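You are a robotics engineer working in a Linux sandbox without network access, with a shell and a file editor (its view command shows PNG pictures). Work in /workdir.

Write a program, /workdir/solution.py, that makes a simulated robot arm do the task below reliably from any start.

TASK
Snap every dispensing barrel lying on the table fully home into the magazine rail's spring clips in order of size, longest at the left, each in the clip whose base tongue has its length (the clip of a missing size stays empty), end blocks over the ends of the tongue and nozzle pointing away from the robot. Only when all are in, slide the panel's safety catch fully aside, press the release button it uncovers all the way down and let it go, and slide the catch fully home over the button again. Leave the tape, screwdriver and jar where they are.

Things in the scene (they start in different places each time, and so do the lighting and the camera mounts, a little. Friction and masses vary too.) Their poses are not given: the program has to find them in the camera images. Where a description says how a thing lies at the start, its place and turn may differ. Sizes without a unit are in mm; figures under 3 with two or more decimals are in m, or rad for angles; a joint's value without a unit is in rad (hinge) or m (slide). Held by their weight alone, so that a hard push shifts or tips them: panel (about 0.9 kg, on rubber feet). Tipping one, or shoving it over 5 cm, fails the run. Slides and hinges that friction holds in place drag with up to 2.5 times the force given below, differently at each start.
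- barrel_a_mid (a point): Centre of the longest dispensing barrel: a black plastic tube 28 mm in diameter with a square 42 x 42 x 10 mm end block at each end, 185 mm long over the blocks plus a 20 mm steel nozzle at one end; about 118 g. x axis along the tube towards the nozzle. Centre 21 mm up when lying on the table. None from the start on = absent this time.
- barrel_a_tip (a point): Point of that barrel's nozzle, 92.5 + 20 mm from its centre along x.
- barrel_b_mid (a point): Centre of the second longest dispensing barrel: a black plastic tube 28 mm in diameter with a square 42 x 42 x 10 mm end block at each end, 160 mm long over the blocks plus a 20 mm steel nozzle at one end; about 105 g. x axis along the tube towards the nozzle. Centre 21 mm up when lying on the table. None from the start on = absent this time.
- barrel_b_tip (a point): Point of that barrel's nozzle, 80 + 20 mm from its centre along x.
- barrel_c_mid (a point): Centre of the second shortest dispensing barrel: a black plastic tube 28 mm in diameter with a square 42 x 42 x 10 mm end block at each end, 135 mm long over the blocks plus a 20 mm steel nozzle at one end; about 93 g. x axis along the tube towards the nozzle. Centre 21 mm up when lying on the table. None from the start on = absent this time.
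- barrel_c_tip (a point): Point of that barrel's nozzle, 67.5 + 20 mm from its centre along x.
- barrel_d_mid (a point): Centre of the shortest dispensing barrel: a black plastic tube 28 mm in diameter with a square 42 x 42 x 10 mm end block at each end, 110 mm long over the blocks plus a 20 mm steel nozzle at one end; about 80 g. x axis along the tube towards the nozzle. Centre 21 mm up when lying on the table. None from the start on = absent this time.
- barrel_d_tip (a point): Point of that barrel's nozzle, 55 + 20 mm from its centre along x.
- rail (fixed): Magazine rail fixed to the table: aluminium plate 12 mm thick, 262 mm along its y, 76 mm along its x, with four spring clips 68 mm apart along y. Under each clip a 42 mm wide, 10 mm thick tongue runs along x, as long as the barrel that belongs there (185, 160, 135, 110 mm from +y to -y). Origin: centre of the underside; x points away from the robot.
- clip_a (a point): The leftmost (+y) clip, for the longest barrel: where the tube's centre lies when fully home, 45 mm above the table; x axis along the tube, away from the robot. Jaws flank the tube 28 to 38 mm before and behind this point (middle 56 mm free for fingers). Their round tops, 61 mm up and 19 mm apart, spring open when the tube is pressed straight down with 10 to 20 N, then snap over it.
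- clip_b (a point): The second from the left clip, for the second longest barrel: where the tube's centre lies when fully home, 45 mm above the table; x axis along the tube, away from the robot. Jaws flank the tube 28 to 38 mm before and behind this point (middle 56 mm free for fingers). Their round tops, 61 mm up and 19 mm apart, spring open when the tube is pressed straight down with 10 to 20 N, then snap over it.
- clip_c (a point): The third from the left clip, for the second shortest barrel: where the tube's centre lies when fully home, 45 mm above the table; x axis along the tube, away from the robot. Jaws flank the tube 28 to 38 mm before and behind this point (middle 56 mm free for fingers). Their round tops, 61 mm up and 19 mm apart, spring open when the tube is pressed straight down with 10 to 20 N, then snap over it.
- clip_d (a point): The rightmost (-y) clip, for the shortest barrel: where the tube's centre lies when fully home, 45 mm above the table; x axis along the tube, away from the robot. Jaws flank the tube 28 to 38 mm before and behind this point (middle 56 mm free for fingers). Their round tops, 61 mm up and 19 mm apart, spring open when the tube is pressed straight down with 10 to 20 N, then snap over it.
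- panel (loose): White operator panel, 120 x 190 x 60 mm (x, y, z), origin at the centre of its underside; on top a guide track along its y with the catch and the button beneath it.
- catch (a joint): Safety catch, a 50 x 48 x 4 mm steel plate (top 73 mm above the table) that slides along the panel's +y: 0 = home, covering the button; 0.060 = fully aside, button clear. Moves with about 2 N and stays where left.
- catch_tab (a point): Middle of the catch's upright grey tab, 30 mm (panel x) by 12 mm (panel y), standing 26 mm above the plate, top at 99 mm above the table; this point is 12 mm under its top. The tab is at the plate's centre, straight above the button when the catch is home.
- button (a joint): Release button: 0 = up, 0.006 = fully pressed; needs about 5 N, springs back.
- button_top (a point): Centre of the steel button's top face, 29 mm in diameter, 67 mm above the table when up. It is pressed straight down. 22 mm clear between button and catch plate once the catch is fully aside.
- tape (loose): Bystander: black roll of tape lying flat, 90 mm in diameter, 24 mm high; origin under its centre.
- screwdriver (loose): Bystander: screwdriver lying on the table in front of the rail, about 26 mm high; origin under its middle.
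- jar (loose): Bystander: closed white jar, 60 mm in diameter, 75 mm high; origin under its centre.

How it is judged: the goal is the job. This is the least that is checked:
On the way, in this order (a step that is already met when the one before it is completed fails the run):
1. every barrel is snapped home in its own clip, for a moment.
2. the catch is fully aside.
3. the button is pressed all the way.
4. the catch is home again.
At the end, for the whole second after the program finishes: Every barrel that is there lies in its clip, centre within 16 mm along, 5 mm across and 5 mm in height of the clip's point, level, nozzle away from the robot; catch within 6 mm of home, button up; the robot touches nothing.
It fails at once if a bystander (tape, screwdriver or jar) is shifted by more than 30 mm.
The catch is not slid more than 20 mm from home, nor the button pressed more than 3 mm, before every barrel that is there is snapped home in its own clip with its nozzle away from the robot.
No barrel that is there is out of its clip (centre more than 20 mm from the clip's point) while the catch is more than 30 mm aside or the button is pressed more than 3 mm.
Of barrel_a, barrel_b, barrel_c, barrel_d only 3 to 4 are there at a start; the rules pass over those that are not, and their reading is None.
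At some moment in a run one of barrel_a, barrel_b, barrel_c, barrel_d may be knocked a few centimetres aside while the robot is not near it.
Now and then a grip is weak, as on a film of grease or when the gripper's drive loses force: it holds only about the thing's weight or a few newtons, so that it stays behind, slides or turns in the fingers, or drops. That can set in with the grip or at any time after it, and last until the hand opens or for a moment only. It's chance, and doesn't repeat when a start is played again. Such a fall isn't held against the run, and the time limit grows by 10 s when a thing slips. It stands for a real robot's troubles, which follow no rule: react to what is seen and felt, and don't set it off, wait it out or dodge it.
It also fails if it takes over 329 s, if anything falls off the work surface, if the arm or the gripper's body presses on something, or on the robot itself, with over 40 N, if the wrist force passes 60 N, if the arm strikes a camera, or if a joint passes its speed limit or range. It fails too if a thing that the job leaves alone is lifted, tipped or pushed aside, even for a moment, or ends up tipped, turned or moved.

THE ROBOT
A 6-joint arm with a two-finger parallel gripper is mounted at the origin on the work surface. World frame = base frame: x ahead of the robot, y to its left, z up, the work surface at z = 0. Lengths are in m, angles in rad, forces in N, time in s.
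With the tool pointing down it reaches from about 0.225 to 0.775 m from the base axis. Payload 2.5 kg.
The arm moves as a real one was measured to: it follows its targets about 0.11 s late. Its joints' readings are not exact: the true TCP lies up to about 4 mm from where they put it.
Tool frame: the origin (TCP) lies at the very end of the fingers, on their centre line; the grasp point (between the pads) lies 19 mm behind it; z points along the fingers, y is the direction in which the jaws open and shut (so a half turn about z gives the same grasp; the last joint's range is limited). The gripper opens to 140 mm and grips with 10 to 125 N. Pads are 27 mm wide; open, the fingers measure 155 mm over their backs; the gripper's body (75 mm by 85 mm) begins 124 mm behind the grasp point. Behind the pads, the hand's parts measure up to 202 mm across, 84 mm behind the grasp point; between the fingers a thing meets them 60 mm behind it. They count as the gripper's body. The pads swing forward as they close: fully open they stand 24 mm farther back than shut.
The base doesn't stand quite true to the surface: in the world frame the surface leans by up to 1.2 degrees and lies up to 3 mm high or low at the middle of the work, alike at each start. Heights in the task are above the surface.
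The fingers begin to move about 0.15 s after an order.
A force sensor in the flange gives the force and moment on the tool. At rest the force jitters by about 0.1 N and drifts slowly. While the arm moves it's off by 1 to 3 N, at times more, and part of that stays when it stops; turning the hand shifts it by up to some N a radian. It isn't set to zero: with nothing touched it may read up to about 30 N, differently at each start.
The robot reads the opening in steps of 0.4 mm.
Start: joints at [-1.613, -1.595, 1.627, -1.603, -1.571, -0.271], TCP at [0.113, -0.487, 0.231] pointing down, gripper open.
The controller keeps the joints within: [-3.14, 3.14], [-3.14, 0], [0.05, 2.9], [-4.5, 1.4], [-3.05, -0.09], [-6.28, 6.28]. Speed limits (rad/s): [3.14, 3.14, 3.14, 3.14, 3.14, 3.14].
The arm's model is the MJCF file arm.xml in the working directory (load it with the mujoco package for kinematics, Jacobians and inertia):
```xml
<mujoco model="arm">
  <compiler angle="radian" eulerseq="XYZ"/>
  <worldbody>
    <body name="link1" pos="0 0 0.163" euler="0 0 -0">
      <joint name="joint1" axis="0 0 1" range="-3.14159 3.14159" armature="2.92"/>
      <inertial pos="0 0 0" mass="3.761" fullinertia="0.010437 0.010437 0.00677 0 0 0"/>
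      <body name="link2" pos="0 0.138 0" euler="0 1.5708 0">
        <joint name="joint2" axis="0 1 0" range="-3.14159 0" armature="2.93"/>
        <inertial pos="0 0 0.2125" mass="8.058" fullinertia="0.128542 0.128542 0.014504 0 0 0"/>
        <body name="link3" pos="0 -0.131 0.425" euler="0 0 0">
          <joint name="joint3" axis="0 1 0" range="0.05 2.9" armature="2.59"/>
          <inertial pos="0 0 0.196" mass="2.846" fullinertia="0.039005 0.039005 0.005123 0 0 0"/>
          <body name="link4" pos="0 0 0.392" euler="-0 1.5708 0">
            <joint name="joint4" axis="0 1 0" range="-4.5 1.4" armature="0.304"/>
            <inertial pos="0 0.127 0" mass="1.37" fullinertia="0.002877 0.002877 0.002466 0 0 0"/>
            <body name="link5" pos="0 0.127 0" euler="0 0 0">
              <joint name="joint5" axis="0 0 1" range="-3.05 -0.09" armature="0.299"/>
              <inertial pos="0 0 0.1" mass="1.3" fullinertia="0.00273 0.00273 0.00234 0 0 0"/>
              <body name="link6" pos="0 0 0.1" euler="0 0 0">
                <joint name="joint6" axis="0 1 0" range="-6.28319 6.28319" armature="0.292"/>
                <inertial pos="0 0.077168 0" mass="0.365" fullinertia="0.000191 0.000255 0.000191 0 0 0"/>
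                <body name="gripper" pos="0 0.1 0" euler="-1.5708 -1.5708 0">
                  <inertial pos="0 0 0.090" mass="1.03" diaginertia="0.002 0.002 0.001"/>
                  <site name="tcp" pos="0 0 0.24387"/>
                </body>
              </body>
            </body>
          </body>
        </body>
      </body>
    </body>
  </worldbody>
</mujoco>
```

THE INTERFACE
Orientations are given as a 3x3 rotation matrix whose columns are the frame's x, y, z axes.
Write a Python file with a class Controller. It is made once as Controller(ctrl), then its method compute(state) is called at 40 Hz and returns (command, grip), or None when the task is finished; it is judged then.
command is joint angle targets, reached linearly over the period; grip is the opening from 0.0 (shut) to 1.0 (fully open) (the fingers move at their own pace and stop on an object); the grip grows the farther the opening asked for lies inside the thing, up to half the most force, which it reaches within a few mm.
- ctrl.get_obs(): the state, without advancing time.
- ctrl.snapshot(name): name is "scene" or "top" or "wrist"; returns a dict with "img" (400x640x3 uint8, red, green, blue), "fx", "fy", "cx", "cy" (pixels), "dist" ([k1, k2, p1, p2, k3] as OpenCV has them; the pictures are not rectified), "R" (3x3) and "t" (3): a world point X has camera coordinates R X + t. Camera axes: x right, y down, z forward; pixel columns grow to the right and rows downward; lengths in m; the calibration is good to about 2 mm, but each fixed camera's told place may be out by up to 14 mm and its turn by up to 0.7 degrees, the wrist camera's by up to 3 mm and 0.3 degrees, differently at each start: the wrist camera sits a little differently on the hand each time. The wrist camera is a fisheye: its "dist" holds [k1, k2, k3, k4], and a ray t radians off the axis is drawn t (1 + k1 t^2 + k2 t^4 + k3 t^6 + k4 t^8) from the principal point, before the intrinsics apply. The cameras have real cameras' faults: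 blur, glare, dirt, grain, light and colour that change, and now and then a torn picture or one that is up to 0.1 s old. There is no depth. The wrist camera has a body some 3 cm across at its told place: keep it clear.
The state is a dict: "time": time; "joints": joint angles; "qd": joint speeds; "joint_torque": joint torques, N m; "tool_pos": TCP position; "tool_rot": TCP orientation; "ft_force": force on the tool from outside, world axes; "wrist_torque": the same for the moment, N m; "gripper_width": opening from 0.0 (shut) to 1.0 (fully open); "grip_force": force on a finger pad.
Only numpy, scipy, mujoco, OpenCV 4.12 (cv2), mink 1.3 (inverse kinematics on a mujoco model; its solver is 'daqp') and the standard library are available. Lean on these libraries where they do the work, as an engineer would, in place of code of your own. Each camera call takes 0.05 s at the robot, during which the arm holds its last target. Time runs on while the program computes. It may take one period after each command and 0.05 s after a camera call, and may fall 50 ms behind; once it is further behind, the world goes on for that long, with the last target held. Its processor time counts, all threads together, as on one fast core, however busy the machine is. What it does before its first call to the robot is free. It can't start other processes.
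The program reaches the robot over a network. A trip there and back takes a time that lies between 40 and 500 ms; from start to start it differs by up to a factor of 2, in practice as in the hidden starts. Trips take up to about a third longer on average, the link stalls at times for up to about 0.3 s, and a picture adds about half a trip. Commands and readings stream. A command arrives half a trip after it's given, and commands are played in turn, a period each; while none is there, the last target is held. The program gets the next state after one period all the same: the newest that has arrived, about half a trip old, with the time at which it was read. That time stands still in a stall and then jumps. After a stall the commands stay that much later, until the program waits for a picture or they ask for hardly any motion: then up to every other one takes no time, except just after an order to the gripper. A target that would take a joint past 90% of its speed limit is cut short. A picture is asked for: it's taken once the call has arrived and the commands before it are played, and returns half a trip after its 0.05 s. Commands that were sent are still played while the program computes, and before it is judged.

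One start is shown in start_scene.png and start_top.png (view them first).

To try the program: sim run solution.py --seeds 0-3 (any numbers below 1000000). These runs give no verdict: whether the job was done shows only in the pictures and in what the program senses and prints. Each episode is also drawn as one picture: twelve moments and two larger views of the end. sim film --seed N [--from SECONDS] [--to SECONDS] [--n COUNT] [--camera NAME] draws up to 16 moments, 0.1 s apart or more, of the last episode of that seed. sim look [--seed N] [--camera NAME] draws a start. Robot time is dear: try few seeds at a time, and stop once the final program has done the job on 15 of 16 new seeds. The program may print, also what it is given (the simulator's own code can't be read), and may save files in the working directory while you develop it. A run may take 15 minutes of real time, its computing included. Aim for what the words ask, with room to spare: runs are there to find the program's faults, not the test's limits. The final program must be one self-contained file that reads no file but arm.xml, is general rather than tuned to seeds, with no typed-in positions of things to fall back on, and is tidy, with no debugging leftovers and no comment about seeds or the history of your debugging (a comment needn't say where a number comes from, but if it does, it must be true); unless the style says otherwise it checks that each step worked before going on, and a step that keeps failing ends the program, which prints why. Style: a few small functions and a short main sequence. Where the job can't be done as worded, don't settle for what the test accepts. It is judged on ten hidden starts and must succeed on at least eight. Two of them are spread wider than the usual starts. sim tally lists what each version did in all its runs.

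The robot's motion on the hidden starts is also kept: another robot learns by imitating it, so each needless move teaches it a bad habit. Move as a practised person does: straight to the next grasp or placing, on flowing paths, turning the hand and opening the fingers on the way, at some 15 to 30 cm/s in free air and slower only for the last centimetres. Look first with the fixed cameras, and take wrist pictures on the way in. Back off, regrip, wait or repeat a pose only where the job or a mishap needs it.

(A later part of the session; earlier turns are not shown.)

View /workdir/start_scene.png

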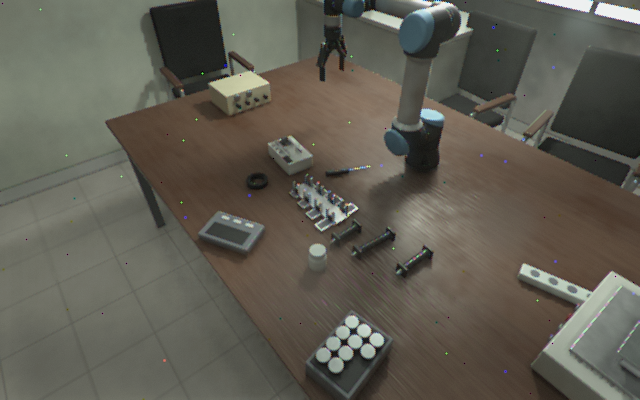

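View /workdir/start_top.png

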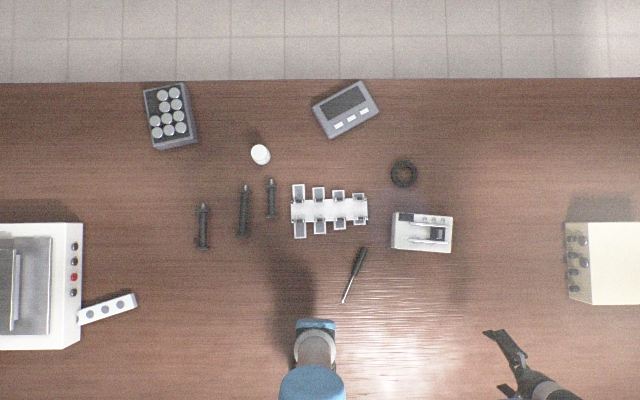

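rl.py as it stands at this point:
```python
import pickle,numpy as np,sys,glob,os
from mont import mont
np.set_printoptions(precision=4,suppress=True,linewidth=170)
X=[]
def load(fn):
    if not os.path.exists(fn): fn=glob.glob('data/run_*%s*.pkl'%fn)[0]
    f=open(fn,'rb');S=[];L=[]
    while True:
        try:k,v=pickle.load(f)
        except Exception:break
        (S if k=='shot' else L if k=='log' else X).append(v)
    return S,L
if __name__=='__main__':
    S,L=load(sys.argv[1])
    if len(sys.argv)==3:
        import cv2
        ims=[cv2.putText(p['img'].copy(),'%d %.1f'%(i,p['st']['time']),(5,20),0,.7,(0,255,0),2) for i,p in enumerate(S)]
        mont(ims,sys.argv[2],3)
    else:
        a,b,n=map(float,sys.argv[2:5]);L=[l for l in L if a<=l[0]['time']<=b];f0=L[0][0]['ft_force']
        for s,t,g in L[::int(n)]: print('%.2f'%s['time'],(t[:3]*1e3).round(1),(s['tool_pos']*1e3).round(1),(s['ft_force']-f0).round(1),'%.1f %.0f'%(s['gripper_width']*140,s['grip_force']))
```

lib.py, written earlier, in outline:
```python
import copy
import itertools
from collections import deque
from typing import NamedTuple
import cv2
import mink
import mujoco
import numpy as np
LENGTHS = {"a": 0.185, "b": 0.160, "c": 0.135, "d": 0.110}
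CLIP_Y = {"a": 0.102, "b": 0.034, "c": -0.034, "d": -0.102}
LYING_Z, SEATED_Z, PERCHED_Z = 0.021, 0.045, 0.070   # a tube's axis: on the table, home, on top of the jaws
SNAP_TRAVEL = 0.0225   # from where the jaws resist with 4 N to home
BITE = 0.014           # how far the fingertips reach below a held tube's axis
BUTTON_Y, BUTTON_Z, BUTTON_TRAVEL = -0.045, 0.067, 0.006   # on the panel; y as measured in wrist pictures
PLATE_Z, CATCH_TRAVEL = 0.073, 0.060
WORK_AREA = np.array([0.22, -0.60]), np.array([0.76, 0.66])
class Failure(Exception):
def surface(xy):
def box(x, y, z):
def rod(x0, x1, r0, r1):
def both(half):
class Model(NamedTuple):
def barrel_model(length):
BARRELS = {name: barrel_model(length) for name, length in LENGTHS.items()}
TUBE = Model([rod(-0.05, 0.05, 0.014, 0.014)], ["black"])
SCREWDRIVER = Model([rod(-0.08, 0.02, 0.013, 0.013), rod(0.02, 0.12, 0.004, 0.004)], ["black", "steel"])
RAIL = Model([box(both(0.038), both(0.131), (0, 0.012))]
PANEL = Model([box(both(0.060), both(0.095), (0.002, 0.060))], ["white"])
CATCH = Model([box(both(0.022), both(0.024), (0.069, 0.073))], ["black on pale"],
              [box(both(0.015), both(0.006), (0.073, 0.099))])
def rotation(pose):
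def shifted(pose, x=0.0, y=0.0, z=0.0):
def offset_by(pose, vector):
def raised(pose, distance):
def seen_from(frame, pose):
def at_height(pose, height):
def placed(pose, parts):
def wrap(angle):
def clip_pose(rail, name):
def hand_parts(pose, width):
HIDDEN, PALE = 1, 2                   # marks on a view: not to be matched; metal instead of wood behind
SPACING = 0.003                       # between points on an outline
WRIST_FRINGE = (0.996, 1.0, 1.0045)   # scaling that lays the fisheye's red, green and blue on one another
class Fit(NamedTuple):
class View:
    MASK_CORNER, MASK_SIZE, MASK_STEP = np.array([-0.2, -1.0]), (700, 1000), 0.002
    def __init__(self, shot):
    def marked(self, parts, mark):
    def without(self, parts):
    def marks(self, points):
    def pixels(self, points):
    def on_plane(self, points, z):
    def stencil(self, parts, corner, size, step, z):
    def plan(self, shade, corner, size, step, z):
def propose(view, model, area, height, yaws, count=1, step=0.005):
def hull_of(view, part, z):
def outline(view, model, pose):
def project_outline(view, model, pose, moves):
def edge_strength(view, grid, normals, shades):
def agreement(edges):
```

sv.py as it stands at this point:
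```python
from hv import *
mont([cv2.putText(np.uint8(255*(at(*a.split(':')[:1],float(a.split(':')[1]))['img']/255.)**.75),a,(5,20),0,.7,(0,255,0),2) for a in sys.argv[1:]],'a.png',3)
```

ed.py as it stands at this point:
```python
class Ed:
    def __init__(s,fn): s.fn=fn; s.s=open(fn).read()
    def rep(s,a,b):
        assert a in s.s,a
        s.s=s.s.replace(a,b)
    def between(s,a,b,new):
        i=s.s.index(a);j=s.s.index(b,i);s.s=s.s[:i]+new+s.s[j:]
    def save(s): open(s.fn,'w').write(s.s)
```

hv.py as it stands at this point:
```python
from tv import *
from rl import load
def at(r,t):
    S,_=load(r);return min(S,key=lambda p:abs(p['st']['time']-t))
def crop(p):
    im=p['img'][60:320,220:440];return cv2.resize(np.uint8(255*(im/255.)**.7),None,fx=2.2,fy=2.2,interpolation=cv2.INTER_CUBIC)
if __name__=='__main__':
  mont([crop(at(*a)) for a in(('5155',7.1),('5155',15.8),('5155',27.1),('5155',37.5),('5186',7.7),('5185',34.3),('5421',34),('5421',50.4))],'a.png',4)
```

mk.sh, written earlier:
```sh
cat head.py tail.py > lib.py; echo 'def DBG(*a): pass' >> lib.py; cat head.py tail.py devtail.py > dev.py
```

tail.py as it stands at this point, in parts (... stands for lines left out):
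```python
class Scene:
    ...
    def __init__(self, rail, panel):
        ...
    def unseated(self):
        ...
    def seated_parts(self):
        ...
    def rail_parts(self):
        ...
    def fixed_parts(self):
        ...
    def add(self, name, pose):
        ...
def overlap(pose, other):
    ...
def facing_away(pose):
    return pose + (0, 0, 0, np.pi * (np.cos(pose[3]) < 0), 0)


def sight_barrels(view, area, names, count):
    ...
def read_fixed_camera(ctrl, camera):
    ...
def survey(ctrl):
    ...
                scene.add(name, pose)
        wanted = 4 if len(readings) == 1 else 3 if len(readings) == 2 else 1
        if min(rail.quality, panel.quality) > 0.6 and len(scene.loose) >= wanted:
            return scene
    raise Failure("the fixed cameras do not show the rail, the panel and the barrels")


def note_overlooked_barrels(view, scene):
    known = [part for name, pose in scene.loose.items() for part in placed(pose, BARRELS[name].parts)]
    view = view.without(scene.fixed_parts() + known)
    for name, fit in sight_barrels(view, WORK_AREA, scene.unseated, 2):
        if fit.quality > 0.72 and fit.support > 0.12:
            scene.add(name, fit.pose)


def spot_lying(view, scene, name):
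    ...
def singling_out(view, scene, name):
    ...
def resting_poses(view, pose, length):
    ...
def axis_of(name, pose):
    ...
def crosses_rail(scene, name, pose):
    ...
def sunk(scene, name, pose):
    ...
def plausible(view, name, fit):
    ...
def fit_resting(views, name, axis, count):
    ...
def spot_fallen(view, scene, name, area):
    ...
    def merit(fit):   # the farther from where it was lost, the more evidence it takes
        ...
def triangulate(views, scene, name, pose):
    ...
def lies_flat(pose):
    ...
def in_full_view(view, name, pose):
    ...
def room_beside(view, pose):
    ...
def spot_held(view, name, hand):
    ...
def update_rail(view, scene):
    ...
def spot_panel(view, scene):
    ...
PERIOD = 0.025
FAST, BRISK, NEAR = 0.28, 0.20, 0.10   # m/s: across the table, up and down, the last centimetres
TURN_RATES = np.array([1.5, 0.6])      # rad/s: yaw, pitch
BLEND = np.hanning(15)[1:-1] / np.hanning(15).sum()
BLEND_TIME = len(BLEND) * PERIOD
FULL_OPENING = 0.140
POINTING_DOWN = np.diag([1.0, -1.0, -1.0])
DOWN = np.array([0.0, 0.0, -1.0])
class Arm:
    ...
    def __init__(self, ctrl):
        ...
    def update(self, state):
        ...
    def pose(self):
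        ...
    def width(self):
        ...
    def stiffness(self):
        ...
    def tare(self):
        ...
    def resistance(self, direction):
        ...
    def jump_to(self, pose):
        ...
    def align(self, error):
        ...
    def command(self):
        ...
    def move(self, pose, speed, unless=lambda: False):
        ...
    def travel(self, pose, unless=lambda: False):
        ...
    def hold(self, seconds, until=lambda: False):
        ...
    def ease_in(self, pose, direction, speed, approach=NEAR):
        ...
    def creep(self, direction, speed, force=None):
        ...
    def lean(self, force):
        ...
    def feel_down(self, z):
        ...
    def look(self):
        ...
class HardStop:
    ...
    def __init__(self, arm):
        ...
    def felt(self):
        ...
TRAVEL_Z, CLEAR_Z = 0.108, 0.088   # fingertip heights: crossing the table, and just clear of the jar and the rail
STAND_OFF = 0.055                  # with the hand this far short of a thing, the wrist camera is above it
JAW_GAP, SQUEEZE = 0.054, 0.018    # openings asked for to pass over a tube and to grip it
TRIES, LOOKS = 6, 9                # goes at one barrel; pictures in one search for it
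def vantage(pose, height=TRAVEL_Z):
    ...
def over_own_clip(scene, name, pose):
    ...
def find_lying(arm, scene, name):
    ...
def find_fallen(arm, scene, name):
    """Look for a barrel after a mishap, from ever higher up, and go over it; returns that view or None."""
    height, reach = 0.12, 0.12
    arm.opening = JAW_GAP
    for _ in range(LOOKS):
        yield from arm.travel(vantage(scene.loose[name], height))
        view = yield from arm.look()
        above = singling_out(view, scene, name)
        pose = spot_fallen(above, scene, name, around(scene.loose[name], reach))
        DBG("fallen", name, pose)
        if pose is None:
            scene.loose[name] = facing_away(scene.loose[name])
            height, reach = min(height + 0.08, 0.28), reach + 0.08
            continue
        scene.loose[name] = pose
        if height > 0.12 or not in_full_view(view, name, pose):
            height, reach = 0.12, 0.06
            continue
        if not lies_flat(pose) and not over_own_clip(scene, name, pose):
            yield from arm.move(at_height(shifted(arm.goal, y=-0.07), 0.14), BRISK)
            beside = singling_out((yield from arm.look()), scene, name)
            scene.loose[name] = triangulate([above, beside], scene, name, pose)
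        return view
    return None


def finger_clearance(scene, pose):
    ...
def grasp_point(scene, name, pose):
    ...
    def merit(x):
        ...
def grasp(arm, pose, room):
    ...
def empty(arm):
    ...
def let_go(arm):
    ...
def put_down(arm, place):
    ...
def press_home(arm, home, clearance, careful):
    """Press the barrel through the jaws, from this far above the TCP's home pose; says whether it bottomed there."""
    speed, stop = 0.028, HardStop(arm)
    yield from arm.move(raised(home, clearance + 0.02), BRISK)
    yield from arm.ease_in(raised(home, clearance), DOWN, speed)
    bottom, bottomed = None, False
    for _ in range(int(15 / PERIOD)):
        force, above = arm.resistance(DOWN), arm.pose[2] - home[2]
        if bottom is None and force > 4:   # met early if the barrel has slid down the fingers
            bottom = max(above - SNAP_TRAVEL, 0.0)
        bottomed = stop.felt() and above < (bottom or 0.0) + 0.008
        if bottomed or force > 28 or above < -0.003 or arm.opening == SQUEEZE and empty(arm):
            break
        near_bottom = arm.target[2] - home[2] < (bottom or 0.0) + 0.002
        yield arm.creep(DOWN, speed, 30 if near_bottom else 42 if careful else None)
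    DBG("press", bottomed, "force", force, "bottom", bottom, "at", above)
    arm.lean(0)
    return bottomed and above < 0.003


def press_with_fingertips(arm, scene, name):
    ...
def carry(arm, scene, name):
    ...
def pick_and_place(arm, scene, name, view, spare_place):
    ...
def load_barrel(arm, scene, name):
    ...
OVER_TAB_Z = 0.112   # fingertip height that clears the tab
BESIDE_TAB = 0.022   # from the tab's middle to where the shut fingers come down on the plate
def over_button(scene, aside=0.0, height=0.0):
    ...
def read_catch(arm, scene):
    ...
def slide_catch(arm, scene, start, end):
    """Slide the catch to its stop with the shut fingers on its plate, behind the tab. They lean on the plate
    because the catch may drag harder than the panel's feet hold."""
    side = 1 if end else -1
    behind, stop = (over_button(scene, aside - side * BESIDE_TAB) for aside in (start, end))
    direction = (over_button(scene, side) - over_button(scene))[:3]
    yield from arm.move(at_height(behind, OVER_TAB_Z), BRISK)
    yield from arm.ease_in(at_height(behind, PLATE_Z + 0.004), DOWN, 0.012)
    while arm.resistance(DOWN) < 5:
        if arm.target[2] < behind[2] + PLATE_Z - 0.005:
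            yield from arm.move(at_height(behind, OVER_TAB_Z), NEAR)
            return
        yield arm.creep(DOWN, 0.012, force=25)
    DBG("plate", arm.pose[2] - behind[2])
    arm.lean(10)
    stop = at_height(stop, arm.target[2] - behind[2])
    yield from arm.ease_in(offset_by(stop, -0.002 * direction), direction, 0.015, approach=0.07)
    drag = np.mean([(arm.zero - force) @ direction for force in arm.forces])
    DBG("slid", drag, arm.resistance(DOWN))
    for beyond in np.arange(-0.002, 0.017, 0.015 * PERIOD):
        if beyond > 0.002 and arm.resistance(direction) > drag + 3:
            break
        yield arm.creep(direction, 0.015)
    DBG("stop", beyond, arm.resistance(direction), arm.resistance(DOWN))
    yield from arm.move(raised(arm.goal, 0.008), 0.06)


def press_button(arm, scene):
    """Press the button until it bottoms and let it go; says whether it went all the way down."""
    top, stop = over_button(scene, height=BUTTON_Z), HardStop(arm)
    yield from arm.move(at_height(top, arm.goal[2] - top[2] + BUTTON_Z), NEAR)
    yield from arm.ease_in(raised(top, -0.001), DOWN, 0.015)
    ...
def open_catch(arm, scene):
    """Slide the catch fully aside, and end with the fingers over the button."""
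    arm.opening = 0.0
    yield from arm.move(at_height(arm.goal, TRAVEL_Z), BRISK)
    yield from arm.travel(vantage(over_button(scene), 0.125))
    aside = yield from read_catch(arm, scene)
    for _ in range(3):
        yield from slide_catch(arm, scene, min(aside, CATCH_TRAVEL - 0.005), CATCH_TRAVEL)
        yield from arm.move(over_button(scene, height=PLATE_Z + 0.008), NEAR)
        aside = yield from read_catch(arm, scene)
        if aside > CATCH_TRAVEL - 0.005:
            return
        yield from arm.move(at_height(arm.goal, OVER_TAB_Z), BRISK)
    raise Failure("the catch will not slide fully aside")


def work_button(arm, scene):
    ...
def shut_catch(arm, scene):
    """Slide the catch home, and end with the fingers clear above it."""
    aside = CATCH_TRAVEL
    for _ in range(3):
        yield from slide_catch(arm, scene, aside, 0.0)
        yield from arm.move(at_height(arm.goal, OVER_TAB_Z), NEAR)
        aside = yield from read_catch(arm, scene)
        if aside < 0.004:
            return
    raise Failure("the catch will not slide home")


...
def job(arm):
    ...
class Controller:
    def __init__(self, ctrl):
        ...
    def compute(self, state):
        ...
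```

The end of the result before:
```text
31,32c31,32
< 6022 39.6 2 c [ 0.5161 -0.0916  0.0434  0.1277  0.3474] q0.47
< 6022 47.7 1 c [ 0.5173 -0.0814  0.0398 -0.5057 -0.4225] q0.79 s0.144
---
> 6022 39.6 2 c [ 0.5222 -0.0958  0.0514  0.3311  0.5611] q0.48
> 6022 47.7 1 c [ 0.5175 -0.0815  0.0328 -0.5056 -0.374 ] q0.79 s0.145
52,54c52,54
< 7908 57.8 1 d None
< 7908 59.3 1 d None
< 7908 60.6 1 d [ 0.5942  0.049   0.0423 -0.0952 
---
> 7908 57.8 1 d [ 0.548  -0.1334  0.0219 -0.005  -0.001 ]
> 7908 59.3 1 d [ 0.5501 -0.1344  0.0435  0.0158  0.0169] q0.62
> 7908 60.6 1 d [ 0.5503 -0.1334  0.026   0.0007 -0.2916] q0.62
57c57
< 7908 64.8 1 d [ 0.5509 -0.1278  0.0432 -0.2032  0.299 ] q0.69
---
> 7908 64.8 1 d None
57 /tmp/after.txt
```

```bash
cd /workdir && (cat dev.py; sed 's/DROPSPEC/{"d":.12}/' droptail.py) > drop.py; sim run drop.py --seeds 6 2>&1 | grep -v "candidate\|flat" | cut -c1-200;  sim run dev.py --seeds 40-42 2>&1 | grep -v "candidate\|flat" | cut -c1-200
```

```text
seed 6: ran (90.28 s, 2.56 s of it while the program computed)
  peaks (forces smoothed over 0.04 s; joint_speed as a share of its limit): {'wrist_N': 21.93, 'joint_speed': 0.29}
  printed:
    data/run_219426785948.pkl
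    0.0 [ 0.5947 -0.0731 -0.0013 -0.0324  0.    ] [ 0.4858 -0.3727 -0.0047 -0.222   0.    ] {'c': array([0.3888, 0.4729, 0.02  , 0.5016, 0.    ]), 'a': array([0.4047, 0.4003, 0.0189, 0.4596, 0.    ]),
    4.4 lying a a Fit([0.4084 0.405  0.0198 0.4532 0.    ] q0.75 s0.183)
    5.9 grip 0.0245 62.2512 0.0440
    Barrel a slipped from the fingers.
    7.1 fallen a [ 0.4075  0.4053  0.0219  0.4596 -0.0362]
    8.5   stereo Fit([ 0.4073  0.4053  0.0244  0.4624 -0.0308] q0.75 s0.341)
    14.1 grip 0.0242 62.9376 0.0440
    16.5 rail Fit([ 0.5953 -0.0668  0.0057 -0.036   0.    ] q0.83 s0.322)
    16.5 held [-0.0001  0.0012  0.014 ] [-0.003  0.   ] 0.7003
    21.9 press True force 6.7559 bottom 0.0061 at -0.0003
    24.7 lying c c Fit([0.3932 0.4772 0.02   0.5097 0.    ] q0.71 s0.131)
    26.2 grip 0.0245 57.9463 0.0440
    29.4 rail Fit([ 0.5949 -0.0666  0.0047 -0.0319  0.    ] q0.84 s0.348)
    29.4 held [-0.0006  0.0008  0.014 ] [0.0013 0.    ] 0.7333
    31.6 press True force 8.2409 bottom 0.0003 at 0.0006
    33.7 lying d d Fit([ 0.5821  0.1769  0.021  -0.1839  0.    ] q0.77 s0.138)
    35.2 grip 0.0245 62.6795 0.0440
    36.6 INJECT drop d
    Barrel d slipped from the fingers.
    38.2 fallen d [ 0.5607 -0.1348  0.0454 -0.078   0.3437]
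    39.5   stereo Fit([ 0.5609 -0.1353  0.054  -0.0689  0.428 ] q0.70 s0.173)
    43.9 grip 0.0231 44.8264 0.0220
    45.3 rail Fit([ 0.5949 -0.0672  0.0067 -0.0287  0.    ] q0.82 s0.246)
    45.3 held [0.0104 0.0004 0.014 ] [-0.0016  0.    ] 0.6117
    Barrel d may sit badly in the fingers.
    51.9 fallen d [ 0.592   0.1749  0.0235 -0.2164 -0.0265]
    53.2   stereo Fit([ 0.5917  0.1748  0.0256 -0.2176 -0.018 ] q0.76 s0.268)
    58.3 grip 0.0245 53.6881 0.0440
    60.6 rail Fit([ 0.5948 -0.0671  0.0065 -0.0284  0.    ] q0.82 s0.252)
    60.6 held [0.0003 0.0001 0.014 ] [0.0002 0.    ] 0.8143
    64.7 press True force 6.0824 bottom 0.0051 at 0.0050
    Barrel d did not bottom where it should.
    66.0 fallen d [ 0.591  -0.1686  0.0432 -0.0424  0.0325]
    69.5 press True force 7.4628 bottom 0.0000 at -0.0003
    71.4 panel Fit([ 0.4849 -0.363   0.0008 -0.2191  0.    ] q0.86 s0.326) [-0.0003 -0.0409  0.    ] 0.7365 0.0787
    72.9 plate 0.0730
    74.0 slid 3.6031 5.1831
    75.0 stop 0.0119 8.5457 3.2585
    76.2 panel Fit([ 0.4856 -0.3602  0.0006 -0.2165  0.    ] q0.79 s0.184) [-0.0006  0.0157  0.    ] 0.8271 0.0705
    77.4 button True 0.0061 12.5602
    79.7 plate 0.0731
    80.9 slid 2.6864 8.6744
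    81.2 stop 0.0025 7.2579 10.6380
    82.2 panel Fit([ 0.4857 -0.3598  0.0004 -0.2182  0.    ] q0.81 s0.193) [-0.0013 -0.0394  0.    ] 0.7624 0.0587
    83.6 plate 0.0730
    83.9 slid 6.6296 10.2742
    84.9 stop 0.0119 11.3633 11.8216
    85.9 panel Fit([ 0.4843 -0.3625 -0.0002 -0.2169  0.    ] q0.78 s0.179) [-0.0006 -0.0404  0.    ] 0.7759 0.0586
    87.3 plate 0.0729
    87.7 slid 5.6595 10.0408
    87.9 stop 0.0021 9.3623 10.3905
    89.0 panel Fit([ 0.4852 -0.3625  0.0004 -0.2193  0.    ] q0.81 s0.191) [-0.0014 -0.0403  0.    ] 0.7089 0.0500
    Stopped: the catch will not slide home
seed 6 drawn, picture: /workdir/pics/film_31_6.png
1 run
seed 40: ran (47.4 s, 1.36 s of it while the program computed)
  peaks (forces smoothed over 0.04 s; joint_speed as a share of its limit): {'wrist_N': 21.13, 'joint_speed': 0.3}
  printed:
    data/run_219613163549.pkl
    0.0 [ 0.5577 -0.1461 -0.0023 -0.1361  0.    ] [ 0.3817 -0.3482 -0.006  -0.2223  0.    ] {'a': array([ 0.374 ,  0.268 ,  0.0187, -0.0982,  0.    ]), 'd': array([0.4373, 0.1141, 0.0184, 0.0225, 0.  
    4.1 lying a a Fit([ 0.3849  0.2846  0.0187 -0.0878  0.    ] q0.91 s0.253)
    5.7 grip 0.0245 61.9366 0.0440
    8.0 rail Fit([ 0.574  -0.1317  0.0006 -0.1307  0.    ] q0.83 s0.339)
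    8.0 held [0.0004 0.0046 0.014 ] [-0.0048  0.    ] 0.7409
    10.3 press True force 7.4918 bottom 0.0001 at 0.0004
    12.9 lying b b Fit([ 0.4536  0.3645  0.0202 -0.035   0.    ] q0.90 s0.225)
    14.5 grip 0.0245 62.5966 0.0440
    17.1 rail Fit([ 0.5738 -0.1321 -0.0013 -0.1296  0.    ] q0.84 s0.309)
    17.1 held [-0.0008 -0.0012  0.014 ] [0.0013 0.    ] 0.7639
    19.2 press True force 7.6541 bottom 0.0049 at 0.0055
    Barrel b did not bottom where it should.
    20.6 fallen b [ 0.5782 -0.0986  0.0409 -0.1253 -0.0092]
    24.4 press True force 9.4024 bottom 0.0000 at -0.0003
    26.3 lying d d Fit([0.4495 0.1289 0.0187 0.0418 0.    ] q0.90 s0.185)
    27.8 grip 0.0245 61.9031 0.0440
    30.1 rail Fit([ 0.5734 -0.1322  0.0023 -0.1243  0.    ] q0.90 s0.259)
    30.1 held [-0.0009 -0.0007  0.014 ] [0.0002 0.    ] 0.7925
    32.4 press True force 7.8615 bottom 0.0000 at 0.0002
    34.6 panel Fit([ 0.3969 -0.3368 -0.0033 -0.2149  0.    ] q0.91 s0.380) [-0.0008 -0.0416  0.    ] 0.8496 0.1052
    36.4 plate 0.0731
    37.5 slid 2.2260 5.0468
    38.4 stop 0.0115 6.4294 2.4930
    39.6 panel Fit([ 0.399  -0.3341 -0.0041 -0.2179  0.    ] q0.88 s0.229) [-0.002  0.015  0.   ] 0.8819 0.0824
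    41.1 button True 0.0061 12.5411
    43.6 plate 0.0731
    44.8 slid 2.0462 6.2914
    45.0 stop 0.0025 6.2518 7.8334
    46.1 panel Fit([ 0.3989 -0.3337 -0.0036 -0.216   0.    ] q0.87 s0.220) [-0.0026 -0.0424  0.    ] 0.8024 0.0543
    Done: barrels a, b, d are home, the button was pressed and the catch is shut.
seed 41: ran (58.67 s, 5.24 s of it while the program computed)
  peaks (forces smoothed over 0.04 s; joint_speed as a share of its limit): {'wrist_N': 20.39, 'joint_speed': 0.6}
  printed:
    data/run_219613031752.pkl
    0.0 [ 0.6534 -0.0546 -0.0003  0.0974  0.    ] [ 0.3645 -0.3355 -0.0062 -0.1513  0.    ] {'a': array([0.4963, 0.3249, 0.0202, 0.5513, 0.    ]), 'c': array([0.4286, 0.4258, 0.0202, 0.2589, 0.    ]),
    4.2 lying a a Fit([0.503  0.3159 0.0206 0.5377 0.    ] q0.86 s0.240)
    5.7 grip 0.0245 58.1432 0.0440
    7.8 rail Fit([ 0.6631 -0.0611  0.0072  0.0993  0.    ] q0.90 s0.393)
    7.8 held [0.0001 0.0015 0.014 ] [-0.0064  0.    ] 0.7160
    10.0 press True force 7.2456 bottom 0.0006 at 0.0004
    12.3 lying b b Fit([0.3893 0.1602 0.0181 6.6904 0.    ] q0.84 s0.203)
    13.8 grip 0.0245 59.3244 0.0440
    15.8 rail Fit([ 0.663  -0.0616  0.0051  0.101   0.    ] q0.89 s0.349)
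    15.8 held [-0.0006 -0.0003  0.014 ] [0.0008 0.    ] 0.7057
    18.0 press True force 10.3339 bottom 0.0000 at 0.0001
    21.0 lying c c Fit([0.4386 0.4154 0.0203 0.242  0.    ] q0.86 s0.197)
    22.5 grip 0.0245 57.9092 0.0440
    25.5 rail Fit([ 0.663  -0.0609  0.0067  0.0999  0.    ] q0.82 s0.284)
    25.5 held [-0.0006  0.0001  0.014 ] [0.0014 0.    ] 0.7537
    27.4 press True force 9.9156 bottom 0.0056 at 0.0058
    Barrel c did not bottom where it should.
    28.8 fallen c [ 0.6644 -0.0954  0.0574  0.1026 -0.4173]
    32.0 press True force 9.0362 bottom 0.0000 at -0.0003
    33.9 lying d d None
    34.5 fallen d None
    35.8 fallen d None
    37.0 fallen d None
    38.0 fallen d None
    39.0 fallen d None
    40.1 fallen d None
    41.1 fallen d None
    42.2 fallen d None
    43.1 fallen d None
    What looked like a fourth barrel, d, is none.
    45.9 panel Fit([ 0.3779 -0.3245 -0.0013 -0.1407  0.    ] q0.89 s0.364) [-0.0007 -0.0438  0.    ] 0.8504 0.1054
    47.7 plate 0.0731
    48.8 slid 2.5872 4.9273
    49.7 stop 0.0115 7.3799 2.7473
    50.9 panel Fit([ 0.3793 -0.3217 -0.0016 -0.1427  0.    ] q0.91 s0.239) [-0.0022  0.0138  0.    ] 0.8093 0.0675
    52.4 button True 0.0060 12.6227
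    54.9 plate 0.0732
    56.1 slid 1.2750 6.7663
    56.3 stop 0.0021 5.2937 7.8016
    57.4 panel Fit([ 0.379  -0.3216 -0.0016 -0.1441  0.    ] q0.91 s0.236) [-0.0017 -0.0442  0.    ] 0.8354 0.0575
    Done: barrels a, b, c are home, the button was pressed and the catch is shut.
seed 42: ran (48.9 s, 0.43 s of it while the program computed)
  peaks (forces smoothed over 0.04 s; joint_speed as a share of its limit): {'wrist_N': 21.54, 'joint_speed': 0.26}
  printed:
    data/run_219613031532.pkl
    0.0 [ 0.653  -0.1243 -0.0008  0.0535  0.    ] [ 0.431  -0.4076 -0.0057 -0.1367  0.    ] {'a': array([0.5569, 0.1663, 0.0209, 0.0225, 0.    ]), 'c': array([0.4778, 0.3843, 0.0207, 0.3247, 0.    ]),
    3.6 lying a a Fit([0.5487 0.1736 0.0204 0.0276 0.    ] q0.81 s0.216)
    5.0 grip 0.0245 58.3090 0.0440
    6.8 rail Fit([ 0.647  -0.1139  0.0039  0.0605  0.    ] q0.91 s0.360)
    6.8 held [-0.0015  0.0032  0.014 ] [-0.0035  0.    ] 0.7493
    9.1 press True force 6.9847 bottom 0.0001 at 0.0004
    11.2 lying b b Fit([ 0.5697  0.2506  0.0212 -0.2841  0.    ] q0.83 s0.205)
    12.6 grip 0.0245 57.9375 0.0440
    14.8 rail Fit([ 0.6465 -0.114   0.0018  0.0629  0.    ] q0.87 s0.324)
    14.8 held [-0.0006 -0.0006  0.014 ] [0.0047 0.    ] 0.7448
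    17.0 press True force 8.1164 bottom 0.0005 at 0.0004
    19.9 lying c c Fit([0.4685 0.389  0.0206 0.3284 0.    ] q0.82 s0.176)
    21.2 grip 0.0245 57.9924 0.0440
    24.3 rail Fit([ 0.6462 -0.1134  0.0035  0.0636  0.    ] q0.76 s0.228)
    24.3 held [-0.0008 -0.0001  0.014 ] [0.0022 0.    ] 0.7416
    26.4 press True force 9.3826 bottom 0.0000 at 0.0004
    28.6 lying d d Fit([ 0.494   0.0702  0.0191 -0.0513  0.    ] q0.82 s0.154)
    29.9 grip 0.0245 58.7980 0.0440
    32.0 rail Fit([ 0.6453 -0.1142  0.0073  0.0706  0.    ] q0.75 s0.134)
    32.0 held [-0.0017 -0.      0.014 ] [0.0012 0.    ] 0.8368
    34.2 press True force 10.0075 bottom 0.0000 at 0.0001
    36.7 panel Fit([ 0.4288 -0.3957 -0.0026 -0.1255  0.    ] q0.82 s0.297) [-0.0007 -0.0433  0.    ] 0.7893 0.0911
    38.3 plate 0.0730
    39.4 slid 2.0352 5.5355
    40.3 stop 0.0111 6.7097 3.8474
    41.5 panel Fit([ 0.429  -0.393  -0.0035 -0.1236  0.    ] q0.84 s0.205) [-0.002   0.0133  0.    ] 0.7365 0.0555
    42.8 button True 0.0061 12.7373
    45.1 plate 0.0730
    46.3 slid 1.8475 8.3613
    46.6 stop 0.0021 6.0312 9.7404
    47.6 panel Fit([ 0.4296 -0.3928 -0.0036 -0.1283  0.    ] q0.85 s0.214) [-0.0017 -0.0453  0.    ] 0.8134 0.0558
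    Done: barrels a, b, c, d are home, the button was pressed and the catch is shut.
seed 40 drawn, picture: /workdir/pics/film_34_40.png
seed 41 drawn, picture: /workdir/pics/film_34_41.png
seed 42 drawn, picture: /workdir/pics/film_34_42.png
3 run
```

```bash
cd /workdir && python rl.py 3549 14.2 19.4 3 | awk 'NR<16||NR>42'; python - <<'E'
from rl import *
import lib
S,L=load('1752')
qd=np.array([l[0]['qd'] for l in L]);t=np.array([l[0]['time'] for l in L]);T=np.array([l[1] for l in L])
i,j=np.unravel_index(np.abs(qd).argmax(),qd.shape);print(t[i],qd[i],T[i-12],T[i])
class C:
    def __init__(s): s.i=0
    def snapshot(s,n): s.i+=1;return S[s.i-1]
for k in (0,1):
    r=lib.read_fixed_camera(type('c',(),{'snapshot':lambda s,n:S[k]})(),'x');print(S[k]['name'],r[2])
print(lib.survey(C()).loose)
print([ (round(p['st']['time'],1),p['name'],p['st']['tool_pos'].round(3)) for p in S])
E
python sv.py 1752:0 1752:4.2 1752:33.9
```

View /workdir/a.png

```text
14.22 [453.6 364.5   6.2] [453.2 359.8   9. ] [0. 0. 0.] 54.1 0
14.29 [453.6 364.5   6.2] [453.2 359.9   6.8] [0.4 0.3 0.4] 54.1 0
14.37 [453.6 364.5   6.2] [453.3 359.9   6.3] [0.2 0.6 0.7] 44.0 0
14.44 [453.6 364.5   6.2] [453.4 360.    6.3] [-5.8 -1.5 22. ] 26.0 33
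14.52 [453.6 364.5   6.9] [453.6 360.1   6.6] [-0.6  0.4  5.6] 24.5 62
14.59 [453.6 364.5  11.2] [453.6 360.1   6.6] [-0.3  0.6  4.3] 24.5 62
14.67 [453.6 364.5  21.2] [453.3 359.9   6.9] [ 0.6  0.3 -1.3] 24.5 62
14.74 [453.6 364.5  35. ] [453.  359.8  10.1] [ 0.9  0.3 -2.2] 24.5 62
14.82 [453.6 364.5  49.3] [453.  359.7  18.2] [-0.5  0.5 -1.7] 24.5 62
14.89 [453.6 364.5  63.7] [453.2 359.8  30.4] [-0.2 -0.2 -0.7] 24.5 62
14.97 [453.6 364.2  77.9] [453.3 359.9  44.4] [-0.  -0.3 -0.2] 24.5 62
15.04 [454.2 360.4  89.6] [453.4 360.   58.7] [1.4 1.  0. ] 24.5 62
15.12 [456.  348.6  96. ] [453.5 359.6  72.9] [0.3 1.8 0.7] 24.5 62
15.19 [458.9 330.   97.8] [454.1 356.5  85.2] [-0.7  2.9  1. ] 24.5 62
15.27 [462.1 309.3  98.2] [455.6 347.1  93.2] [-0.6  1.3 -0.2] 24.5 62
17.54 [561.9 -96.2  88.8] [534.4 -96.8 100.9] [-1.2  0.   0.8] 27.4 10
17.62 [572.3 -97.5  83. ] [545.2 -98.1  96.2] [-0.3  1.6 -0.5] 23.8 65
17.69 [577.8 -98.1  76.8] [557.2 -99.6  90.7] [-0.1  0.3 -0.3] 23.8 65
17.77 [579.1 -98.3  70.7] [ 567.8 -101.    84.9] [ 0.4 -0.   0.4] 23.8 65
17.84 [579.1 -98.3  66.1] [ 574.7 -101.8   78.7] [ 1.2 -0.2 -0.3] 23.8 65
17.92 [579.1 -98.3  63.3] [ 577.5 -102.1   72.6] [ 0.3  0.4 -0.6] 23.8 65
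17.99 [579.1 -98.3  61.3] [ 578.2 -102.1   67.7] [ 0.2  0.6 -0.9] 23.8 65
18.07 [579.1 -98.3  59.3] [ 578.4 -102.2   64.3] [-0.2  0.7 -0.3] 23.8 65
18.14 [579.1 -98.3  57.2] [ 578.5 -102.2   61.9] [-0.8  0.4 -0.1] 23.8 65
18.22 [579.1 -98.3  55.1] [ 578.5 -102.2   59.8] [ 0.2  0.1 -0. ] 23.8 65
18.29 [579.1 -98.3  53. ] [ 578.6 -102.4   57.9] [-0.3 -1.8  2.2] 23.8 65
18.37 [579.1 -98.3  50.9] [ 578.8 -102.6   56.1] [-1.2 -0.5  5.8] 23.8 66
18.44 [579.1 -98.3  48.8] [ 579.  -102.7   54.2] [-0.5 -1.2  7.8] 23.8 66
18.52 [579.1 -98.3  46.7] [ 579.1 -102.7   52.2] [ 0.2 -1.4  7.2] 23.8 66
18.59 [579.1 -98.3  44.6] [ 579.1 -102.7   50.1] [ 0.2 -1.4  5.8] 23.8 66
18.67 [579.1 -98.3  42.5] [ 579.  -102.6   47.9] [-0.1 -1.   4.5] 23.8 66
18.74 [579.1 -98.3  40.4] [ 578.9 -102.6   45.6] [ 0.8 -1.8  2.3] 23.8 65
18.82 [579.1 -98.3  38.3] [ 578.7 -102.5   43.3] [ 0.2 -1.   0.6] 23.8 65
18.89 [579.1 -98.3  36.2] [ 578.5 -102.5   41. ] [-0.2 -0.9 -1.1] 23.8 65
18.97 [579.1 -98.3  36.2] [ 578.4 -102.4   38.8] [ 0.1 -1.5 -2.5] 23.8 65
19.04 [579.1 -98.3  35.1] [ 578.3 -102.4   36.8] [-0.1 -1.8 -2.9] 23.8 65
19.12 [579.1 -98.3  34.3] [ 578.3 -102.4   36. ] [-0.9 -1.3 -2.4] 23.8 65
19.19 [579.1 -98.3  33.5] [ 578.4 -102.4   35.2] [-0.6 -1.4 -0.6] 23.8 65
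19.27 [579.1 -98.3  34.8] [ 578.6 -102.5   34.8] [-3.4 -0.3  9.9] 23.8 66
19.34 [579.1 -98.3  34.8] [ 578.9 -102.6   34.7] [-4.3  0.3 13.5] 23.8 66
45.1583 [-0.4123 -0.0605  0.0187  0.0453 -0.0011 -1.8893] [ 0.3901 -0.2869  0.1083 -1.081   0.    ] [ 0.3484 -0.3276  0.1128 -0.6348  0.    ]
top [('c', Fit(pose=array([0.4286, 0.4258, 0.0202, 0.2589, 0.    ]), quality=np.float64(0.8027084032353893), support=np.float64(0.18242690666563133))), ('b', Fit(pose=array([0.3831, 0.1685, 0.0184, 0.4031, 0.    ]), quality=np.float64(0.7435345893471261), support=np.float64(0.16489660288662056))), ('a', Fit(pose=array([0.4963, 0.3249, 0.0202, 0.5513, 0.    ]), quality=np.float64(0.8329167630429491), support=np.float64(0.22858005088667713))), ('a', Fit(pose=array([0.4962, 0.3245, 0.0215, 0.5512, 0.    ]), quality=np.float64(0.8239226550249817), support=np.float64(0.22383116185319035)))]
scene [('b', Fit(pose=array([0.3817, 0.1579, 0.0179, 3.5526, 0.    ]), quality=np.float64(0.7538369377702362), support=np.float64(0.18151834907613112))), ('a', Fit(pose=array([0.4931, 0.3125, 0.0201, 3.676 , 0.    ]), quality=np.float64(0.7243090317429224), support=np.float64(0.1760998042364068)))]
{'a': array([0.4963, 0.3249, 0.0202, 0.5513, 0.    ]), 'c': array([0.4286, 0.4258, 0.0202, 0.2589, 0.    ]), 'b': array([0.3823, 0.1744, 0.0179, 6.6942, 0.    ])}
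[(0.1, 'top', array([ 0.113, -0.487,  0.231])), (0.4, 'scene', array([ 0.113, -0.487,  0.231])), (4.2, 'wrist', array([0.449, 0.296, 0.107])), (7.8, 'wrist', array([0.589, 0.042, 0.107])), (12.3, 'wrist', array([0.333, 0.151, 0.104])), (15.8, 'wrist', array([ 0.605, -0.034,  0.107])), (21.0, 'wrist', array([0.376, 0.41 , 0.106])), (25.5, 'wrist', array([ 0.612, -0.102,  0.107])), (28.8, 'wrist', array([ 0.612, -0.102,  0.119])), (33.9, 'wrist', array([ 0.434, -0.243,  0.103])), (34.5, 'wrist', array([ 0.434, -0.243,  0.115])), (35.8, 'wrist', array([ 0.434, -0.243,  0.195])), (37.0, 'wrist', array([ 0.434, -0.243,  0.275])), (38.0, 'wrist', array([ 0.434, -0.243,  0.275])), (39.0, 'wrist', array([ 0.434, -0.243,  0.275])), (40.1, 'wrist', array([ 0.434, -0.243,  0.275])), (41.1, 'wrist', array([ 0.434, -0.243,  0.275])), (42.2, 'wrist', array([ 0.434, -0.243,  0.275])), (43.1, 'wrist', array([ 0.434, -0.243,  0.275])), (45.9, 'wrist', array([ 0.303, -0.373,  0.118])), (50.9, 'wrist', array([ 0.371, -0.37 ,  0.075])), (57.4, 'wrist', array([ 0.376, -0.348,  0.106]))]
```

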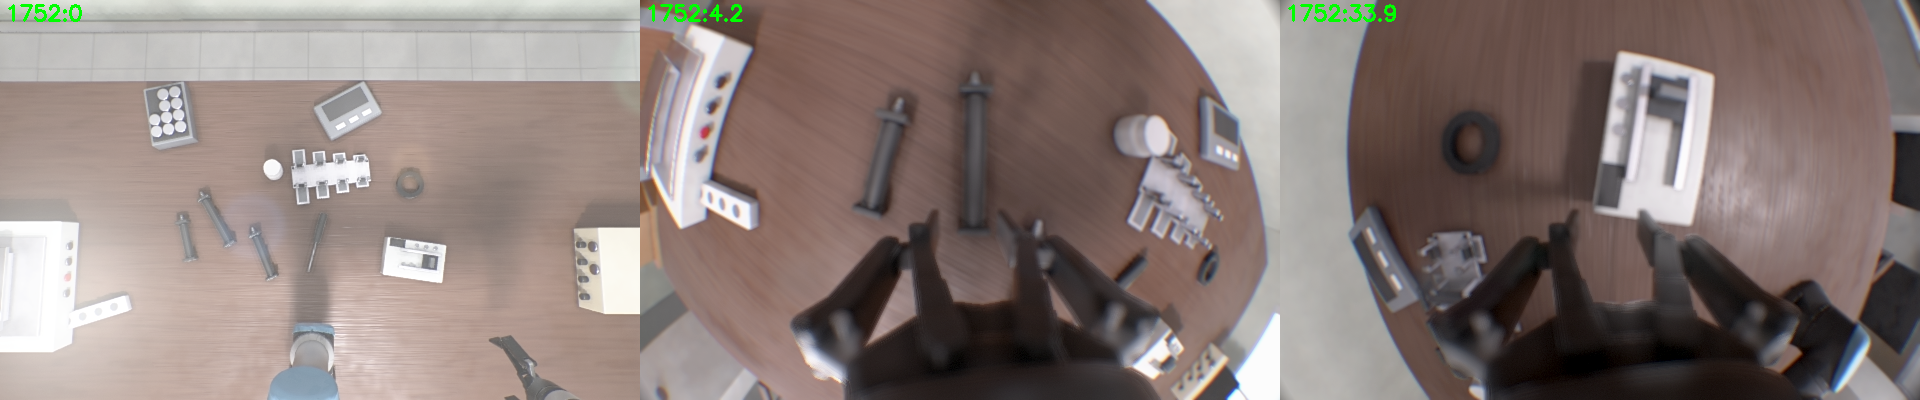

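```bash
cd /workdir && python - <<'E'
from ed import Ed
e=Ed('tail.py')
e.rep('''def note_overlooked_barrels(view, scene):
''','''def note_overlooked_barrels(view, scene):
    """Add any barrel near the wrist camera that the fixed cameras missed."""
''')
e.rep('sight_barrels(view, WORK_AREA, scene.unseated, 2)','sight_barrels(view, np.clip(around(view.eye, 0.2), *WORK_AREA), scene.unseated, 2)')
e.rep('''        if pose is None:
            scene.loose[name] = facing_away''','''        if pose is None and reach > 0.3:
            break
        if pose is None:
            scene.loose[name] = facing_away''')
e.rep('''    bottom, bottomed = None, False
''','''    bottom, snapped, bottomed = None, False, False
''')
e.rep('''        bottomed = stop.felt() and above <''','''        snapped = snapped or bottom is not None and force < 1
        bottomed = stop.felt() and above <''')
e.rep('return bottomed and above < 0.003','return bottomed and (above < 0.003 or snapped and abs(above - min(bottom, BITE)) < 0.002)')
e.rep('DBG("press", bottomed,','DBG("press", bottomed, snapped,')
e.rep('''because the catch may drag harder than the panel's feet hold."""''','''because the catch may drag harder than the panel's feet hold. Says whether the stop was felt."""''')
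e.rep('''            yield from arm.move(at_height(behind, OVER_TAB_Z), NEAR)
            return
''','''            yield from arm.move(at_height(behind, OVER_TAB_Z), NEAR)
            return False
''')
e.rep('''        if beyond > 0.002 and arm.resistance(direction) > drag + 3:
''','''        stopped = beyond > 0.002 and arm.resistance(direction) > drag + 3
        if stopped:
''')
e.rep('''    yield from arm.move(raised(arm.goal, 0.008), 0.06)
''','''    yield from arm.move(raised(arm.goal, 0.008), 0.06)
    return stopped


def at_end(aside, end, stopped):
    """Whether the catch is seen at this end; the picture alone must agree more closely than with a felt stop."""
    return abs(aside - end) < (0.008 if stopped else 0.004)
''')
e.rep('        yield from slide_catch(','        stopped = yield from slide_catch(')
e.rep('if aside > CATCH_TRAVEL - 0.005:','if at_end(aside, CATCH_TRAVEL, stopped):')
e.rep('if aside < 0.004:','if at_end(aside, 0.0, stopped):')
e.rep('''    return pose + (0, 0, 0, np.pi * (np.cos(pose[3]) < 0), 0)''','''    return np.r_[pose[:3], wrap(2 * pose[3]) / 2, pose[4]]''')
e.save()
E
sh mk.sh; cat > fin.py <<'E'
import re
s=open('head.py').read()+open('tail.py').read()
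s=''.join(l for l in s.splitlines(True) if not l.strip().startswith('DBG('))
open('solution.py','w').write(s)
E
python fin.py; python -m pyflakes solution.py 2>&1 | head; awk 'length>120' solution.py; wc solution.py
python - <<'E'
# look for phantom barrels in every logged wrist picture taken over a lying barrel
from hv import *
import lib
for r in ('1752','3549','1532','5948','5682'):
    S,L=load(r)
    class C:
        i=0
        def snapshot(s,n): s.i+=1;return S[s.i-1]
    sc=survey(C())
    for p in S:
        st=p['st']
        if p['name']=='wrist' and abs(st['gripper_width']*.14-.054)<.002 and abs(st['tool_pos'][2]-.105)<.006:
            v=mk(p);t=time.process_time()
            f=[(n,f.pose[:2].round(3),round(f.quality,2),round(f.support,3)) for n,f in sight_barrels(v.without(sc.fixed_parts()),np.clip(around(v.eye,.2),*WORK_AREA),LENGTHS,4)]
            print(r,round(st['time'],1),f,round(time.process_time()-t,2))
E
```

```text
 1137  6445 52580 solution.py
1752 4.2 [('c', array([0.437, 0.416]), np.float64(0.85), np.float64(0.2)), ('a', array([0.503, 0.316]), np.float64(0.86), np.float64(0.24)), ('a', array([0.503, 0.316]), np.float64(0.85), np.float64(0.24))] 0.14
1752 12.3 [('b', array([0.389, 0.16 ]), np.float64(0.82), np.float64(0.201)), ('a', array([0.379, 0.156]), np.float64(0.7), np.float64(0.157))] 0.13
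1752 21.0 [('c', array([0.439, 0.415]), np.float64(0.86), np.float64(0.197))] 0.05
1752 33.9 [] 0.05
3549 4.1 [('b', array([0.452, 0.364]), np.float64(0.91), np.float64(0.252)), ('a', array([0.385, 0.285]), np.float64(0.91), np.float64(0.252)), ('d', array([0.449, 0.129]), np.float64(0.82), np.float64(0.178)), ('a', array([0.385, 0.285]), np.float64(0.91), np.float64(0.253))] 0.23
3549 12.9 [('b', array([0.454, 0.365]), np.float64(0.9), np.float64(0.223))] 0.07
3549 26.3 [('d', array([0.45 , 0.129]), np.float64(0.9), np.float64(0.184))] 0.07
1532 3.6 [('a', array([0.549, 0.174]), np.float64(0.81), np.float64(0.214)), ('b', array([0.568, 0.251]), np.float64(0.83), np.float64(0.212)), ('a', array([0.549, 0.174]), np.float64(0.82), np.float64(0.219))] 0.2
1532 11.2 [('d', array([0.495, 0.069]), np.float64(0.8), np.float64(0.175)), ('b', array([0.57 , 0.251]), np.float64(0.83), np.float64(0.198)), ('a', array([0.581, 0.247]), np.float64(0.65), np.float64(0.127))] 0.15
1532 19.9 [('c', array([0.469, 0.389]), np.float64(0.83), np.float64(0.174))] 0.09
1532 28.6 [('d', array([0.494, 0.07 ]), np.float64(0.82), np.float64(0.151))] 0.1
5948 4.4 [('c', array([0.392, 0.477]), np.float64(0.77), np.float64(0.162)), ('a', array([0.408, 0.405]), np.float64(0.75), np.float64(0.184)), ('a', array([0.408, 0.405]), np.float64(0.75), np.float64(0.181))] 0.15
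5948 24.7 [('c', array([0.393, 0.477]), np.float64(0.71), np.float64(0.131))] 0.06
5948 33.7 [('d', array([0.582, 0.177]), np.float64(0.77), np.float64(0.136))] 0.06
5682 4.6 [('a', array([0.45 , 0.481]), np.float64(0.88), np.float64(0.249)), ('d', array([0.406, 0.322]), np.float64(0.77), np.float64(0.133)), ('a', array([0.45 , 0.481]), np.float64(0.88), np.float64(0.251))] 0.22
5682 12.3 [('b', array([0.452, 0.176]), np.float64(0.86), np.float64(0.205)), ('d', array([0.405, 0.324]), np.float64(0.83), np.float64(0.18)), ('b', array([0.352, 0.218]), np.float64(0.86), np.float64(0.133)), ('b', array([0.452, 0.176]), np.float64(0.86), np.float64(0.207))] 0.19
5682 19.8 [('c', array([0.366, 0.221]), np.float64(0.84), np.float64(0.182)), ('d', array([0.408, 0.397]), np.float64(0.83), np.float64(0.181))] 0.11
5682 35.8 [('c', array([0.363, 0.226]), np.float64(0.85), np.float64(0.189)), ('d', array([0.408, 0.397]), np.float64(0.82), np.float64(0.175))] 0.13
5682 46.8 [('d', array([0.409, 0.397]), np.float64(0.87), np.float64(0.186))] 0.06
5682 47.6 [('d', array([0.409, 0.397]), np.float64(0.89), np.float64(0.18)), ('d', array([0.536, 0.546]), np.float64(0.66), np.float64(0.104))] 0.12
```

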